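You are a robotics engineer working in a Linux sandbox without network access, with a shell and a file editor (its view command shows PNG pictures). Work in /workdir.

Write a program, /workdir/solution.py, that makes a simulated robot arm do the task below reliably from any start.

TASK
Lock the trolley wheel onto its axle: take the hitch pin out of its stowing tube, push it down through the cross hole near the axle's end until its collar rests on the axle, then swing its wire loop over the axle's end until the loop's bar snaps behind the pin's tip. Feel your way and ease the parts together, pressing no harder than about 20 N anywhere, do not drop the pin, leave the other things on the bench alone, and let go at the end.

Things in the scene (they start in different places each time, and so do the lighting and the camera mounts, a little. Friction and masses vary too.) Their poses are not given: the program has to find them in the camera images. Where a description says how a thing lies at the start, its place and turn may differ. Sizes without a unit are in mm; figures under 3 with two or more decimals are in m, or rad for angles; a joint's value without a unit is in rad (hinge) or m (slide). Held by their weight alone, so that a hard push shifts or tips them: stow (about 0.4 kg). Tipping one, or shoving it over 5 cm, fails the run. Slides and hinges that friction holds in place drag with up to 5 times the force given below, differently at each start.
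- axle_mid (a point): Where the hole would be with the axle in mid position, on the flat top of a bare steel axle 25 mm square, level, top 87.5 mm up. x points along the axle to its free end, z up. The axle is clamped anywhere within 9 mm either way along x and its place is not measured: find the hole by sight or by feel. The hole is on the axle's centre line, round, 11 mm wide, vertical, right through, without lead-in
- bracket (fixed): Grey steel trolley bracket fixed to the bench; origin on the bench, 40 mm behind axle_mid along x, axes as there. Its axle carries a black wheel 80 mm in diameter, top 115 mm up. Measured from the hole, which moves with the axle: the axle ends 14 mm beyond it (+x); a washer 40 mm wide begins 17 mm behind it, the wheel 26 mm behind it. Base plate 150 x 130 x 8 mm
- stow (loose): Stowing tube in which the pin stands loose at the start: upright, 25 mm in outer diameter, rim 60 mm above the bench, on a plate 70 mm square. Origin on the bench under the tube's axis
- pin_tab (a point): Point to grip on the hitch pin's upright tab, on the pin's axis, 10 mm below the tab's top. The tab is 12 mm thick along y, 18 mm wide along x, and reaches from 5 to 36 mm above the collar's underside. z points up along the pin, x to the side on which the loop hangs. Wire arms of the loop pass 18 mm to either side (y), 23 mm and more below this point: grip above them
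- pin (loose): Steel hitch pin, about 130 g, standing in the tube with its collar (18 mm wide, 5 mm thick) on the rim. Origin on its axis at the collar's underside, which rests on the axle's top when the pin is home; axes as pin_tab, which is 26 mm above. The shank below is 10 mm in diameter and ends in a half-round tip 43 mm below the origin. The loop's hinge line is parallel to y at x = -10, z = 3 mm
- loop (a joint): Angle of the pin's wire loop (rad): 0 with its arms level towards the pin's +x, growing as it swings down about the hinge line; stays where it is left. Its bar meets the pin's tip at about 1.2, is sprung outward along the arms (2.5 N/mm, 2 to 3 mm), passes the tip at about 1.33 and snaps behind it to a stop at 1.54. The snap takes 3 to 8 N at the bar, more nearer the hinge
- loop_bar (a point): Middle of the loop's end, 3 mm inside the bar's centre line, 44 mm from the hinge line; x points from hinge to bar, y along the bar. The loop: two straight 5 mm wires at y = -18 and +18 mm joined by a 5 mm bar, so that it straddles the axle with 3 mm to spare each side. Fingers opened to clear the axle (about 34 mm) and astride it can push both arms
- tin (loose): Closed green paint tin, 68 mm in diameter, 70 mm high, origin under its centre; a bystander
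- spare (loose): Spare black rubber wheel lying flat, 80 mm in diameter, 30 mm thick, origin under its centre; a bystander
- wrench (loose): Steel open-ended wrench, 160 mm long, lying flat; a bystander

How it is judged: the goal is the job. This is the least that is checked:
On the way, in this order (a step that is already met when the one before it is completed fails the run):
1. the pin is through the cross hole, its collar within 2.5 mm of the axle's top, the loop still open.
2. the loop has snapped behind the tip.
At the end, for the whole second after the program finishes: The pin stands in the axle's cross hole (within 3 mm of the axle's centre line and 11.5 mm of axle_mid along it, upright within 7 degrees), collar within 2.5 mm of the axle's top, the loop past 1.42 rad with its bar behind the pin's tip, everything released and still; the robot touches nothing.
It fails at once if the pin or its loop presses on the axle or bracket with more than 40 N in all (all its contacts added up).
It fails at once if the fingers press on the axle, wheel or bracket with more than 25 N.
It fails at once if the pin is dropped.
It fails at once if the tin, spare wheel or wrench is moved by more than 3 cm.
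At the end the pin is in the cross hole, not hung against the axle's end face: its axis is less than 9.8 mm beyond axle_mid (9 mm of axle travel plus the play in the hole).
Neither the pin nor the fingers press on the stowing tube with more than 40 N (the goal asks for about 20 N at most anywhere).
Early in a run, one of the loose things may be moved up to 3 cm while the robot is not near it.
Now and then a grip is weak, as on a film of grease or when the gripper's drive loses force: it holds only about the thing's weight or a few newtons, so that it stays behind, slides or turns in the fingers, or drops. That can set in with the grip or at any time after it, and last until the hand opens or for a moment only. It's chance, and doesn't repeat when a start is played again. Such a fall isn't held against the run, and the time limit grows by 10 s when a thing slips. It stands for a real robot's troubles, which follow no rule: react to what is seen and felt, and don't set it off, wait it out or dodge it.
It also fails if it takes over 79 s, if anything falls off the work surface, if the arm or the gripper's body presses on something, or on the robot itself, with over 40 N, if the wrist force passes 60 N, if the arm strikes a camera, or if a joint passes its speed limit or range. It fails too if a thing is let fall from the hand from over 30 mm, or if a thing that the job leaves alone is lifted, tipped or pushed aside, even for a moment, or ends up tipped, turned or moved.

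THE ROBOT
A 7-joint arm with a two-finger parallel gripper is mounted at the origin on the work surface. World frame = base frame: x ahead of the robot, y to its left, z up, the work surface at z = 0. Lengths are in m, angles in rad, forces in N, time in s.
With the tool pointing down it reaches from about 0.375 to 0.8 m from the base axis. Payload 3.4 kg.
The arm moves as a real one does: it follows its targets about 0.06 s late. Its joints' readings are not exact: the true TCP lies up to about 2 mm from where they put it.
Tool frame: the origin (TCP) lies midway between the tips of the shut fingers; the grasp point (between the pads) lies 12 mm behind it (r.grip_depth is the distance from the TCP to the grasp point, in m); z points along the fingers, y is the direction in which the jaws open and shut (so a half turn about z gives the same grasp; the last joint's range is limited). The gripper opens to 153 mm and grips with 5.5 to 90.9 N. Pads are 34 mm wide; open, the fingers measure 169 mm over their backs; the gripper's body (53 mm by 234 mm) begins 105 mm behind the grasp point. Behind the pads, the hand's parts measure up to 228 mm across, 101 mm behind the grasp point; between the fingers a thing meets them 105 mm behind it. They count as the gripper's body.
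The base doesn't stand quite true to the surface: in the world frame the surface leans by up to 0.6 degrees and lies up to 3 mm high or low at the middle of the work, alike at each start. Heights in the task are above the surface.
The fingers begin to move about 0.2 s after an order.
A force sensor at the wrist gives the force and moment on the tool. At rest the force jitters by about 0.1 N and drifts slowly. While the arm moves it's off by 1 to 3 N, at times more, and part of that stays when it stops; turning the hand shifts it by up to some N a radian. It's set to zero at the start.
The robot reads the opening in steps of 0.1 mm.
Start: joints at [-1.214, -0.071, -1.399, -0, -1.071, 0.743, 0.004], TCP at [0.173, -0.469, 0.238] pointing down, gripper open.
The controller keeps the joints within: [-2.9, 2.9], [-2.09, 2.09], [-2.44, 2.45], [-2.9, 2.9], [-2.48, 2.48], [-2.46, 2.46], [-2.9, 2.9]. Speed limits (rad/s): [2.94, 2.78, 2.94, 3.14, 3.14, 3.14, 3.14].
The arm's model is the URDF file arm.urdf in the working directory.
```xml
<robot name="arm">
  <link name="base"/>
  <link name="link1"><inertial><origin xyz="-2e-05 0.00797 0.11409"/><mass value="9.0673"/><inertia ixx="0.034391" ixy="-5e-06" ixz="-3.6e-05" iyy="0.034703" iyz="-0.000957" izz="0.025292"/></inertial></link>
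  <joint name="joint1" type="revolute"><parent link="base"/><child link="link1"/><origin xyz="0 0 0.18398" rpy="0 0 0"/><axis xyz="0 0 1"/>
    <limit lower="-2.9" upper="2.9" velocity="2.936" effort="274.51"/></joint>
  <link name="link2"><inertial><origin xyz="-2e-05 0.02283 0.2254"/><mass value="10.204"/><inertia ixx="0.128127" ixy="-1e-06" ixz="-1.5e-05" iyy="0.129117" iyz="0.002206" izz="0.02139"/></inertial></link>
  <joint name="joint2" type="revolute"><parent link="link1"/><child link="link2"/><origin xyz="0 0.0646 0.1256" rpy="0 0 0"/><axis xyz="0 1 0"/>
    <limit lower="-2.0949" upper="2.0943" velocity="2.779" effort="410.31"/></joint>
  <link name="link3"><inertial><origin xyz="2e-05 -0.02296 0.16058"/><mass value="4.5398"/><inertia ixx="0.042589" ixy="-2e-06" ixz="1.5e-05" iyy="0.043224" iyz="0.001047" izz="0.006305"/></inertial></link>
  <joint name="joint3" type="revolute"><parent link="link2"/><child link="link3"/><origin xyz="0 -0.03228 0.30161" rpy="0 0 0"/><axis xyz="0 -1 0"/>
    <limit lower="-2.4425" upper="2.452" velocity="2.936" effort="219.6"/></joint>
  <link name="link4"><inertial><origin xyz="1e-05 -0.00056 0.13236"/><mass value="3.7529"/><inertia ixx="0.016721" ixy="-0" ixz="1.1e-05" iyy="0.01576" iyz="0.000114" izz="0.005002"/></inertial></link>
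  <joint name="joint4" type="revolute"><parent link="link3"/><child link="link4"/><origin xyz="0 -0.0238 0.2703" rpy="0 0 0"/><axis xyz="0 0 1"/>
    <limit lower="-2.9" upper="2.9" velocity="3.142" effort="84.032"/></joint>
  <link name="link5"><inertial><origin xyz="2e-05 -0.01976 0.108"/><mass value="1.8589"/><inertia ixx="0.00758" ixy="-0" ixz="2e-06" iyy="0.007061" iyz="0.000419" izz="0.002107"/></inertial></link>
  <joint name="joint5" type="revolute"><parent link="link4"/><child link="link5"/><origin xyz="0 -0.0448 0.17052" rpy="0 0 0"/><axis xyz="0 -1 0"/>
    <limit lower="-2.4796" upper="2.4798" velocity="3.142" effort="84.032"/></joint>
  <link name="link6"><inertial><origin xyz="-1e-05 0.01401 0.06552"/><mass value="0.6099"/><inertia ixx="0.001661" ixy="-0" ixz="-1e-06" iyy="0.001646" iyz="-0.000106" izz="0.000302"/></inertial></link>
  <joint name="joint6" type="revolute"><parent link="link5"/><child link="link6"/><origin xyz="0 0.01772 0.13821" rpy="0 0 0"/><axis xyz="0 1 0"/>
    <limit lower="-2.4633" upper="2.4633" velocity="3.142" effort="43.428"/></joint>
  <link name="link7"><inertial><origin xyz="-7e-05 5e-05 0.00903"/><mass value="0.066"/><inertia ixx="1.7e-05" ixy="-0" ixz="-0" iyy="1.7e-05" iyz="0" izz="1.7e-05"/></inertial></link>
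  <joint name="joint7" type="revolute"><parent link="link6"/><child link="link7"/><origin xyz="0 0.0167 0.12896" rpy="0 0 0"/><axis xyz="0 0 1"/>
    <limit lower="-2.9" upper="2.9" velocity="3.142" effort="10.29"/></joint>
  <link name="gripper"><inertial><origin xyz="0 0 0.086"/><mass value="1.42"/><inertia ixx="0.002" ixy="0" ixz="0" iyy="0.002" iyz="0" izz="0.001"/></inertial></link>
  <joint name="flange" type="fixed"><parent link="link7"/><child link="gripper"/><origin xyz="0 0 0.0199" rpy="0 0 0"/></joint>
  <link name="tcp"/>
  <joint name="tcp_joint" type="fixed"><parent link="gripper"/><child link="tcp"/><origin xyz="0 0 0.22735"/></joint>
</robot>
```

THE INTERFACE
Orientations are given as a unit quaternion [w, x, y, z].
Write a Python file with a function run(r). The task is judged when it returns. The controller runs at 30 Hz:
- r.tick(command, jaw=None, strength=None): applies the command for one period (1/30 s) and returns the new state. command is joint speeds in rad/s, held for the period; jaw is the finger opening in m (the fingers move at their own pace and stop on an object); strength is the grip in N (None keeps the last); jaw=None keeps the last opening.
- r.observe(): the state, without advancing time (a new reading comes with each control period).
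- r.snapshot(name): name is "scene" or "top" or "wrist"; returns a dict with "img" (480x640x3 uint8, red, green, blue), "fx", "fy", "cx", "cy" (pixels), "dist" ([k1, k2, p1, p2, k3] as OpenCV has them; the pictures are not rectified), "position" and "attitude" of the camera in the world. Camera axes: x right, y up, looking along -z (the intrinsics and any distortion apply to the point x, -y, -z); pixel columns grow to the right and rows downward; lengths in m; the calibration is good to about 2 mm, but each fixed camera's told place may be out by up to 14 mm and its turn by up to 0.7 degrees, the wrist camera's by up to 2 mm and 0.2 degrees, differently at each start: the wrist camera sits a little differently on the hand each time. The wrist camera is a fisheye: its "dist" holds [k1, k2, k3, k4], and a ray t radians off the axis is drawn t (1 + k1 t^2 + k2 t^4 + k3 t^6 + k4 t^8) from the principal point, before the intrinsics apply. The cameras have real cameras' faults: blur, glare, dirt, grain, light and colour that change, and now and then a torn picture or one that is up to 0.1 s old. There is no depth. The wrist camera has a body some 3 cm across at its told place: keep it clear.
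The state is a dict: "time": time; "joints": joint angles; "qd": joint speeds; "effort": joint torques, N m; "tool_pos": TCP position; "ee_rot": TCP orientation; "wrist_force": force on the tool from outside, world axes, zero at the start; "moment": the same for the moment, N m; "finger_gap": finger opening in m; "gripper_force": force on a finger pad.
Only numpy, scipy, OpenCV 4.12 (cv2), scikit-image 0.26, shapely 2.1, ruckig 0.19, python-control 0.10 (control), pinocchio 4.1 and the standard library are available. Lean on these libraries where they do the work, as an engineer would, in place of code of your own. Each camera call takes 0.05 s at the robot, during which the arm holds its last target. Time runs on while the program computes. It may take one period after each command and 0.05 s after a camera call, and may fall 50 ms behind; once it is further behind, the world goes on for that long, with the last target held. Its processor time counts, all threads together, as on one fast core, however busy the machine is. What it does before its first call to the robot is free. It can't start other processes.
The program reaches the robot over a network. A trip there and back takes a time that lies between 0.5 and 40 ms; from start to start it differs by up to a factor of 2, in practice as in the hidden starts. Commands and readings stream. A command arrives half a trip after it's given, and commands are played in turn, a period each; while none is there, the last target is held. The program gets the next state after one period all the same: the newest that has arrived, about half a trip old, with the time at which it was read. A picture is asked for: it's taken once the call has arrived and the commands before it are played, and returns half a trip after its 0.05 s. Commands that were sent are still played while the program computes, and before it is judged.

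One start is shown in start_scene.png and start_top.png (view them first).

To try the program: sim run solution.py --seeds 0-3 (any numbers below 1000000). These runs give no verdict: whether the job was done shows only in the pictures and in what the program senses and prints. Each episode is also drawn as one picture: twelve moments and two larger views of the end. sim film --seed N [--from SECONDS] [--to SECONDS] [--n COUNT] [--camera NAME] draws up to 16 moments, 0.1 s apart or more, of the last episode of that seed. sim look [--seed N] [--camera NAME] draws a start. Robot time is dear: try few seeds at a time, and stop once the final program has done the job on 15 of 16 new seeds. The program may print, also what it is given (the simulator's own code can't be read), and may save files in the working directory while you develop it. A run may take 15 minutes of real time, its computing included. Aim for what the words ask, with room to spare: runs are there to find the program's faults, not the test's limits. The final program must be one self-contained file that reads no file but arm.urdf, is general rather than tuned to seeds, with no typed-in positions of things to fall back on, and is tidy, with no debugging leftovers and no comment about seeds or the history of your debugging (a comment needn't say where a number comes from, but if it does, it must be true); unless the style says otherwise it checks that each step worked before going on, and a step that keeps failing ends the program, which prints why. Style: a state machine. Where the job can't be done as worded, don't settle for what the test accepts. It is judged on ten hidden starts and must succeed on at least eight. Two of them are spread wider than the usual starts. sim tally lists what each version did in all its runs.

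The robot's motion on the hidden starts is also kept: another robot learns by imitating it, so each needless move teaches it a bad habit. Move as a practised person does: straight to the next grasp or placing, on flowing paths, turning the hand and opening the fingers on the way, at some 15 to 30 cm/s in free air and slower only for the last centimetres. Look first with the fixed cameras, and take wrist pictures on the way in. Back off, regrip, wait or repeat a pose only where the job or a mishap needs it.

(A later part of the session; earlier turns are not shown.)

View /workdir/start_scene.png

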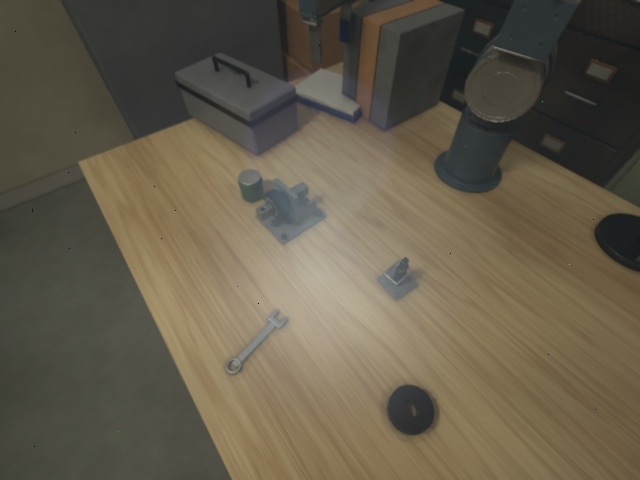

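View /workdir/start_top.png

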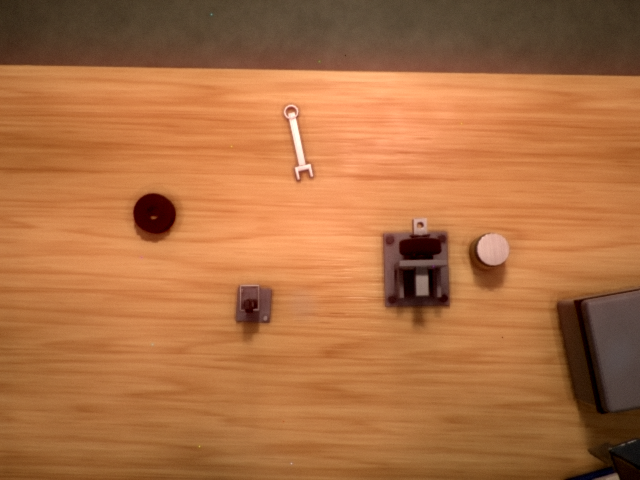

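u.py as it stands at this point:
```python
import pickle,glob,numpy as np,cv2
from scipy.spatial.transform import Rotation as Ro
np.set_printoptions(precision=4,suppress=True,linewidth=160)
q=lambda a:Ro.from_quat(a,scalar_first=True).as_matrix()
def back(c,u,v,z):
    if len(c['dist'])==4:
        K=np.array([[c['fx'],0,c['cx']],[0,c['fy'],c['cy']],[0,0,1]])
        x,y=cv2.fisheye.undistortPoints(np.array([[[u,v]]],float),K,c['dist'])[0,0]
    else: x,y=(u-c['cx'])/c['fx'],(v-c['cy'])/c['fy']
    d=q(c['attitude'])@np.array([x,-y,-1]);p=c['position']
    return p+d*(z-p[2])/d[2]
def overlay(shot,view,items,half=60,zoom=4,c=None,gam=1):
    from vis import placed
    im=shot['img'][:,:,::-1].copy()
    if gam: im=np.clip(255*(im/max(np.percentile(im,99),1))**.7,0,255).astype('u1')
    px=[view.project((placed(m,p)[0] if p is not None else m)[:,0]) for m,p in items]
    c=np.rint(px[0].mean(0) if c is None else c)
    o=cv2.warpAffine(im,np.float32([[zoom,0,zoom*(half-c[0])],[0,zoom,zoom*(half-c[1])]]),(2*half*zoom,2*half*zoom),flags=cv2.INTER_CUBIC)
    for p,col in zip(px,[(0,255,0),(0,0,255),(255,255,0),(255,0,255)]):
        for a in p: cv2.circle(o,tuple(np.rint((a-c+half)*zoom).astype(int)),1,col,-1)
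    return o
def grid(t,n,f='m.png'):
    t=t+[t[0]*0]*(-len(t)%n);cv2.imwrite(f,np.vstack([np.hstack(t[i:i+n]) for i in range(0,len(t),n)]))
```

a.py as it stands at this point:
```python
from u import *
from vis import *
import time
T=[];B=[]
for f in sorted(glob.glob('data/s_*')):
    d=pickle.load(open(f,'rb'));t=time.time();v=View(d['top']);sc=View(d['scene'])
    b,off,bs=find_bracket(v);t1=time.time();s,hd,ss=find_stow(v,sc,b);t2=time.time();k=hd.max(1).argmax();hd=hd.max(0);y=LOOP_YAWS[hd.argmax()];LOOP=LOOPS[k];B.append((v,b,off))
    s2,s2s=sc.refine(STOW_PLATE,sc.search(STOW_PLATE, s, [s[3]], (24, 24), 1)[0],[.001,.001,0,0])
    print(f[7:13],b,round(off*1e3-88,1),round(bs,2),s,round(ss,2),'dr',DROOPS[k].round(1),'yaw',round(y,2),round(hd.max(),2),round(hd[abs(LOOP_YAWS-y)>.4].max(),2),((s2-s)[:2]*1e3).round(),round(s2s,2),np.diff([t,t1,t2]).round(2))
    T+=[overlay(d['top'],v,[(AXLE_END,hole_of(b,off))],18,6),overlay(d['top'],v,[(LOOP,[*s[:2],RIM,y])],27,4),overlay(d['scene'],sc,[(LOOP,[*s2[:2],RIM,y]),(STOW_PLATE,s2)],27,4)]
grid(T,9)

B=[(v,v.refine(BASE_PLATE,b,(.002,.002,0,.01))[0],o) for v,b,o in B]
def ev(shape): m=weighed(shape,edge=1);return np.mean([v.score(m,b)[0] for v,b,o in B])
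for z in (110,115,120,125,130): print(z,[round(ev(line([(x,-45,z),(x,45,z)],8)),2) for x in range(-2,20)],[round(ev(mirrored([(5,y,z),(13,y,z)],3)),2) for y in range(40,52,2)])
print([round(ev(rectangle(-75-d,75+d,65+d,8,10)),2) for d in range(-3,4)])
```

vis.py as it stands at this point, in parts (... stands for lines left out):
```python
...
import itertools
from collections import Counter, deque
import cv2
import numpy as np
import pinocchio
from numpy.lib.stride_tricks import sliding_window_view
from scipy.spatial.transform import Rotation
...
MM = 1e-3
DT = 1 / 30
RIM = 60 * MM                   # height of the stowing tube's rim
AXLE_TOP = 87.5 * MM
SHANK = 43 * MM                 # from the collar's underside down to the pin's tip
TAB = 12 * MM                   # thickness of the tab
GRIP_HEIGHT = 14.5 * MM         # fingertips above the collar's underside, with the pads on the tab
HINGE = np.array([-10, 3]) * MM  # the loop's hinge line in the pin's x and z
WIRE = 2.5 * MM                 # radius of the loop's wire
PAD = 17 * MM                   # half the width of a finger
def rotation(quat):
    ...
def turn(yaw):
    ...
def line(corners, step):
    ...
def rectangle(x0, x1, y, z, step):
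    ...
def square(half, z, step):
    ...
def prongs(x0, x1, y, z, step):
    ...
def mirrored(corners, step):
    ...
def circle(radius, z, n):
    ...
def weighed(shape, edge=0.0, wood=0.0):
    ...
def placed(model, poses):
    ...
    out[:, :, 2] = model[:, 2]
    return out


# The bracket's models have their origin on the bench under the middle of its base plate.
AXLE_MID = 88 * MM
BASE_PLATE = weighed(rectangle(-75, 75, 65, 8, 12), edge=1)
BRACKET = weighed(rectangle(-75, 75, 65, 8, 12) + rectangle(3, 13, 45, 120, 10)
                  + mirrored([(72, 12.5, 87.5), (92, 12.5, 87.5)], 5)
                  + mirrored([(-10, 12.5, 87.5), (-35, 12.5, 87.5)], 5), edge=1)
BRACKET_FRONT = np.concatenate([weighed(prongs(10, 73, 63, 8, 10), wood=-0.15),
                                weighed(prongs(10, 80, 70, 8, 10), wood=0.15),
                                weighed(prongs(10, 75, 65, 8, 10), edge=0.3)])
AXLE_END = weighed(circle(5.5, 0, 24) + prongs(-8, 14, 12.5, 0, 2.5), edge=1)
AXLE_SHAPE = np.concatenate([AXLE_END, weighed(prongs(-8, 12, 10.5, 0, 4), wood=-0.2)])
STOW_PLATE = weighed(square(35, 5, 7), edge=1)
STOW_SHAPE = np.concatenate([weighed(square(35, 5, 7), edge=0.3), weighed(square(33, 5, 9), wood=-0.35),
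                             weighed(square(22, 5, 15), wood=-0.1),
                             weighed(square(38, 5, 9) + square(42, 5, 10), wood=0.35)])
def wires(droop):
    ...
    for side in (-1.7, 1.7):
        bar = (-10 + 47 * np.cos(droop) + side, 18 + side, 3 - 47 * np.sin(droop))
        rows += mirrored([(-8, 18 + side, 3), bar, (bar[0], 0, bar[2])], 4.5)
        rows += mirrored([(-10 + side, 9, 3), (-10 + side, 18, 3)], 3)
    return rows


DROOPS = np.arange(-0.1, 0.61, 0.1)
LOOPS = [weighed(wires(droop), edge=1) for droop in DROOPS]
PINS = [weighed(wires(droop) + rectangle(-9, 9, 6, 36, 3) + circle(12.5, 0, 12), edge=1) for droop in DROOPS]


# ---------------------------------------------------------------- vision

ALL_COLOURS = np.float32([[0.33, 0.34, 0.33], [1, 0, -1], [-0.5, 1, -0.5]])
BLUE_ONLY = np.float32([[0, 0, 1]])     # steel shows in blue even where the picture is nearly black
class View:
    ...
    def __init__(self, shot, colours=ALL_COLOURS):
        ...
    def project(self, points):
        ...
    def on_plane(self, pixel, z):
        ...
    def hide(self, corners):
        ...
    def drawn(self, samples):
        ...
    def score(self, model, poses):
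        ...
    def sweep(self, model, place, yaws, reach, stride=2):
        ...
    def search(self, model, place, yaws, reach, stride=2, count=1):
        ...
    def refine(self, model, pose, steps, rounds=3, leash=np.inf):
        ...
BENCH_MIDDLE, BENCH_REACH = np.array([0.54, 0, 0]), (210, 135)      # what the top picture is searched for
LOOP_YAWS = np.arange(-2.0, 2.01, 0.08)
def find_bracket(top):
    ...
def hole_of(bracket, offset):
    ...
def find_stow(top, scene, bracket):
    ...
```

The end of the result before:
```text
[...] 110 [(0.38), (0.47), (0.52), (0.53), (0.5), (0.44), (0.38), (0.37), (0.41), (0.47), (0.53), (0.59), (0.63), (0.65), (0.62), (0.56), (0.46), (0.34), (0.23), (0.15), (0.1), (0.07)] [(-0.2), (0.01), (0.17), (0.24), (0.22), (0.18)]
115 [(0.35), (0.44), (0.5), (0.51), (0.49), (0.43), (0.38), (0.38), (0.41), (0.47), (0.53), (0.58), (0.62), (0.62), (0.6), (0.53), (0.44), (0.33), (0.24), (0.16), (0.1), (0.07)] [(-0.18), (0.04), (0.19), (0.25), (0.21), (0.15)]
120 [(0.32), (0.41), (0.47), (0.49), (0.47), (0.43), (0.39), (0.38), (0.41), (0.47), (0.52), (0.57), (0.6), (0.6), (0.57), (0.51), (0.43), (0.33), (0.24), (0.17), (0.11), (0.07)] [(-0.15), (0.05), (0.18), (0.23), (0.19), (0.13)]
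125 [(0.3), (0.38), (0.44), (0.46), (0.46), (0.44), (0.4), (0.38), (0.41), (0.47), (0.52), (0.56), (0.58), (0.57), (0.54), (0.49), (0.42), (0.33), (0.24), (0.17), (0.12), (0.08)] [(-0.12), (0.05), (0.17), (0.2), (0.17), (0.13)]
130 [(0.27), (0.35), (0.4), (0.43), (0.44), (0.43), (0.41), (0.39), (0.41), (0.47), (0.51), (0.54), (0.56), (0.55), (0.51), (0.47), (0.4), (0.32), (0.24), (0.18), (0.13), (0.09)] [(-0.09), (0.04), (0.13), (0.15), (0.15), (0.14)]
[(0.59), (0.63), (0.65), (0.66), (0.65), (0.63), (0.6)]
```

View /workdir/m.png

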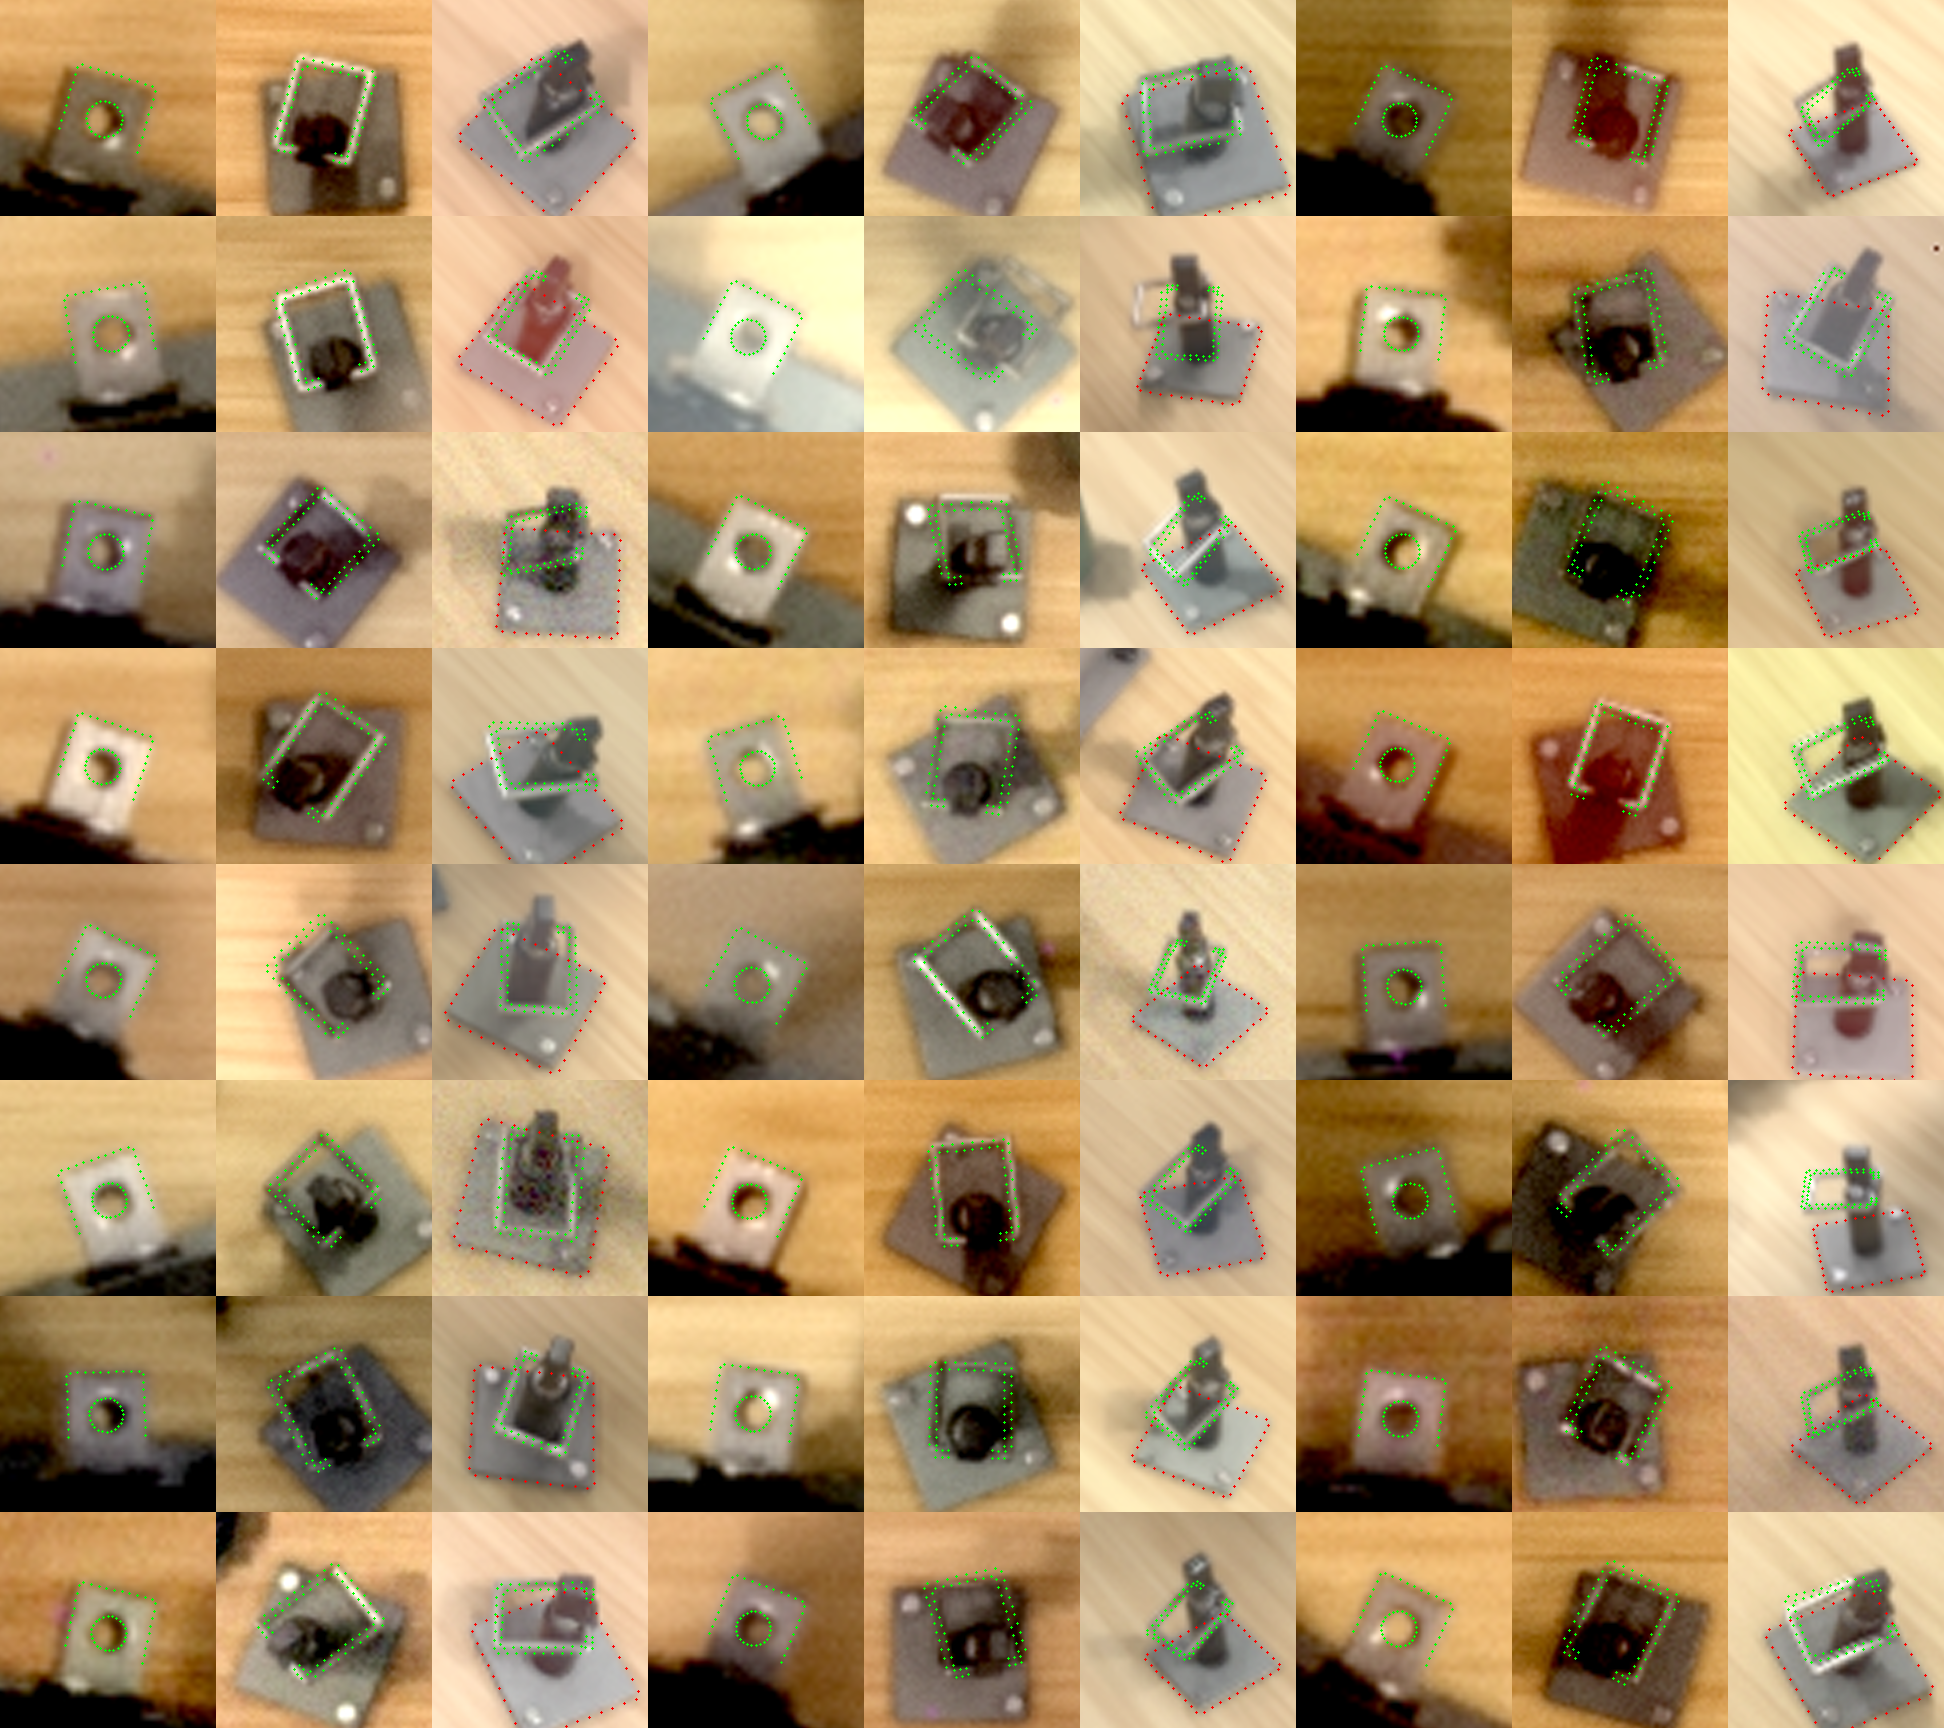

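```bash
cd /workdir; sed -i 's/rectangle(3, 13, 45, 120, 10)/rectangle(1, 11, 46, 113, 10)/; s/DROOPS = np.arange(-0.1, 0.61, 0.1)/DROOPS = np.arange(0, 0.61, 0.1)/' vis.py; cat >> vis.py <<'E'


def wrist_view(shot, hand, gap, colours=ALL_COLOURS):
    """The wrist picture without the fingers, which stand `gap` apart at the pose `hand`."""
    view = View(shot, colours)
    for side in (-1, 1):
        box = itertools.product((-PAD - MM, PAD + MM), (side * (gap / 2 - 2 * MM), side * (gap / 2 + 11 * MM)),
                                (-MM, 0.11))
        view.hide(np.array(list(box)) @ turn(hand[3]).T + hand[:3])
    view.maps[350:] = 0
    return view


def finger_offset(shot, hand, gap):
    """How far to the side the wrist camera sees the fingers from where they are."""
    half = gap / 2 / MM
    edges = weighed(mirrored([(14, half, 0), (-17, half, 0), (-17, half, 40)], 3), edge=1)
    shifts = np.arange(-3.5, 3.6, 0.1) * MM
    scores = View(shot).score(edges, hand + np.outer(shifts, [*turn(hand[3])[:, 1], 0]))
    return shifts[scores.argmax()], scores.max()


def sight_stow(view, stow, reach):
    pose = view.search(STOW_SHAPE, stow, stow[3] + np.arange(-0.8, 0.75, 0.1), (reach, reach), 3)[0]
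    return view.refine(STOW_SHAPE, pose, (1.5 * MM, 1.5 * MM, 0, 0.03))


def sight_pin(steel, place, headings):
    """The pose of a pin that stands near `place`, the score, and `headings` with this picture's scores added."""
    likely = np.flatnonzero(headings.max(0) > headings.max() - 0.35)
    headings, before = np.full_like(headings, -1), headings
    headings[:, likely] = before[:, likely] + [2 * steel.sweep(pin, place, LOOP_YAWS[likely], (4, 4)).max((1, 2))
                                               for pin in PINS]
    droop, yaw = np.unravel_index(headings.argmax(), headings.shape)
    fits = []
    for pin in PINS[max(droop - 1, 0):droop + 2]:
        pose = steel.search(pin, place, [LOOP_YAWS[yaw]], (5, 5), 1)[0]
        fits.append(steel.refine(pin, pose, (0.7 * MM, 0.7 * MM, 0, 0.03), rounds=2, leash=3 * MM))
    return *max(fits, key=lambda fit: fit[1]), headings


def sight_hole(view, hole, offset, reach):
    """The hole's pose and score. The base plate's outline guides the search, the axle's end settles it."""
    whole = np.concatenate([AXLE_SHAPE, placed(BRACKET_FRONT, [-offset, 0, -AXLE_TOP, 0])[0]])
    anchored = view.search(whole, hole, [hole[3]], (reach, reach))[0]
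    anchored = view.refine(whole, anchored, (MM, MM, 0, 0), rounds=1)[0]
    return view.refine(AXLE_END, anchored, (0.5 * MM, 0.5 * MM, 0, 0), leash=2 * MM)
E
cat > a.py <<'E'
from u import *
from vis import *
import time
T=[]
def hand(s):
    R=q(s['s2']['ee_rot']);return np.r_[s['s2']['tool_pos'],np.arctan2(-R[1,0],-R[0,0])]
for f in sorted(glob.glob('data/d_*')):
    S,L,M=pickle.load(open(f,'rb'));W=[s for s in S if s['name']=='wrist'];top=View(S[0])
    b,off,bs=find_bracket(top);s0,hd,ss=find_stow(top,View(S[1]),b);y0=LOOP_YAWS[hd.max(0).argmax()]
    out=f[7:13]
    for w in W[:2]:
        t=time.time();g=w['s']['finger_gap'];v=wrist_view(w,hand(w),g)
        s,ss=sight_stow(v,s0,70);t1=time.time()
        p,ps,hd=sight_pin(wrist_view(w,hand(w),g,BLUE_ONLY),s+[0,0,RIM,0],hd);k=hd.max(1).argmax();t2=time.time()
        print(out,'stow',((s-s0)*[1e3,1e3,0,1]).round(2),round(ss,2),'pin',((p-s0)[:2]*1e3).round(1),round(p[3]-y0,2),k,round(ps,2),np.round(np.array(finger_offset(w,hand(w),g))*[1e3,1],2),np.diff([t,t1,t2]).round(3))
        T.append(overlay(w,v,[(STOW_PLATE,s),(PINS[k],p)],60,4))
    for w in W[2:]:
        v=wrist_view(w,hand(w),.012);h0=hole_of(b,off)
        h,hs=sight_hole(v,h0,off,45)
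        print(out,'   hole',((h-h0)*1e3)[:2].round(1),round(hs,2))
        T.append(overlay(w,v,[(AXLE_END,h)],40,6))
grid(T[:16],4);grid(T[16:],4,'m2.png')
E
OMP_NUM_THREADS=1 python a.py
```

View /workdir/m.png

View /workdir/m2.png

```text
463473 stow [ 10.52 -14.97   0.    -0.01] 0.88 pin [  8.9 -16.1] 0.0 6 0.07 [0.3  0.67] [0.052 0.064]
463473 stow [ 10.86 -15.21   0.    -0.01] 0.89 pin [  9.3 -13.9] -0.02 5 0.15 [-0.6   0.82] [0.042 0.069]
463473    hole [ 10.9 -16.7] 0.54
463473    hole [ 12.7 -16. ] 0.51
466664 stow [4.88 3.64 0.   0.09] 0.64 pin [1.1 4.3] -0.05 3 0.42 [-2.2  0.2] [0.031 0.04 ]
466664 stow [1.29 2.73 0.   0.14] 0.67 pin [2.  3.6] -0.02 2 0.26 [-2.6   0.28] [0.029 0.041]
466664    hole [9.1 3.3] 0.27
466664    hole [8.6 3.7] 0.22
477516 stow [ 1.12 -0.37  0.   -0.02] 0.87 pin [-2.   2.3] 0.02 5 0.02 [-1.9   0.72] [0.03  0.058]
477516 stow [ 1.93 -0.83  0.   -0.01] 0.91 pin [0.8 0.9] -0.05 5 0.09 [-2.5   0.63] [0.03  0.055]
477516    hole [ 6.  -3.2] 0.69
477516    hole [ 7.5 -4.1] 0.29
482960 stow [-6.35 -2.78  0.    0.1 ] 0.53 pin [-5.1 -7. ] 0.1 1 0.32 [-1.1  0.8] [0.031 0.047]
482960 stow [-1.36 -7.53  0.    0.11] 0.7 pin [-2.7 -8.6] 0.1 2 0.31 [-2.   0.8] [0.029 0.038]
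482960    hole [  1.6 -10.3] 0.72
482960    hole [  4.8 -11.2] 0.59
490490 stow [-4.6  -6.8   0.   -0.02] 0.87 pin [ -5.8 -11.4] 0.0 2 0.12 [-1.5   0.87] [0.033 0.056]
490490 stow [-5.2  -6.72  0.   -0.01] 0.95 pin [-5.6 -8.7] 0.02 2 0.07 [-1.9   0.84] [0.027 0.043]
490490    hole [-4.8 -5.4] 0.52
490490    hole [-3.9 -6.1] 0.71
499219 stow [-10.54 -11.53   0.    -0.12] 0.57 pin [ -5.9 -13.6] 0.0 3 0.01 [-1.1   0.81] [0.03  0.063]
499219 stow [ -9.6  -12.28   0.    -0.03] 0.72 pin [-6.4 -8.5] 0.0 3 0.0 [-1.4   0.81] [0.029 0.063]
499219    hole [-12.8 -11.9] 0.71
499219    hole [-10.3 -13.4] 0.29
500304 stow [-1.09 11.32  0.   -0.04] 0.66 pin [ 1.4 11.4] 0.02 1 0.1 [-1.1   0.82] [0.029 0.054]
500304 stow [ 1.9  10.44  0.   -0.02] 0.79 pin [ 1.9 10.2] 0.02 1 0.18 [-1.7   0.79] [0.031 0.043]
500304    hole [ 0.2 12. ] 0.67
500304    hole [ 1.2 11.8] 0.65
505173 stow [-7.62 -9.48  0.    0.01] 0.9 pin [ -7.8 -13.1] 0.0 1 0.06 [-0.2   0.89] [0.031 0.046]
505173 stow [-8.88 -8.89  0.   -0.01] 0.98 pin [-11.8 -11. ] 0.1 2 0.31 [-0.9   0.88] [0.029 0.047]
505173    hole [-10.3 -11.9] 0.63
505173    hole [ -9.  -13.1] 0.58
```

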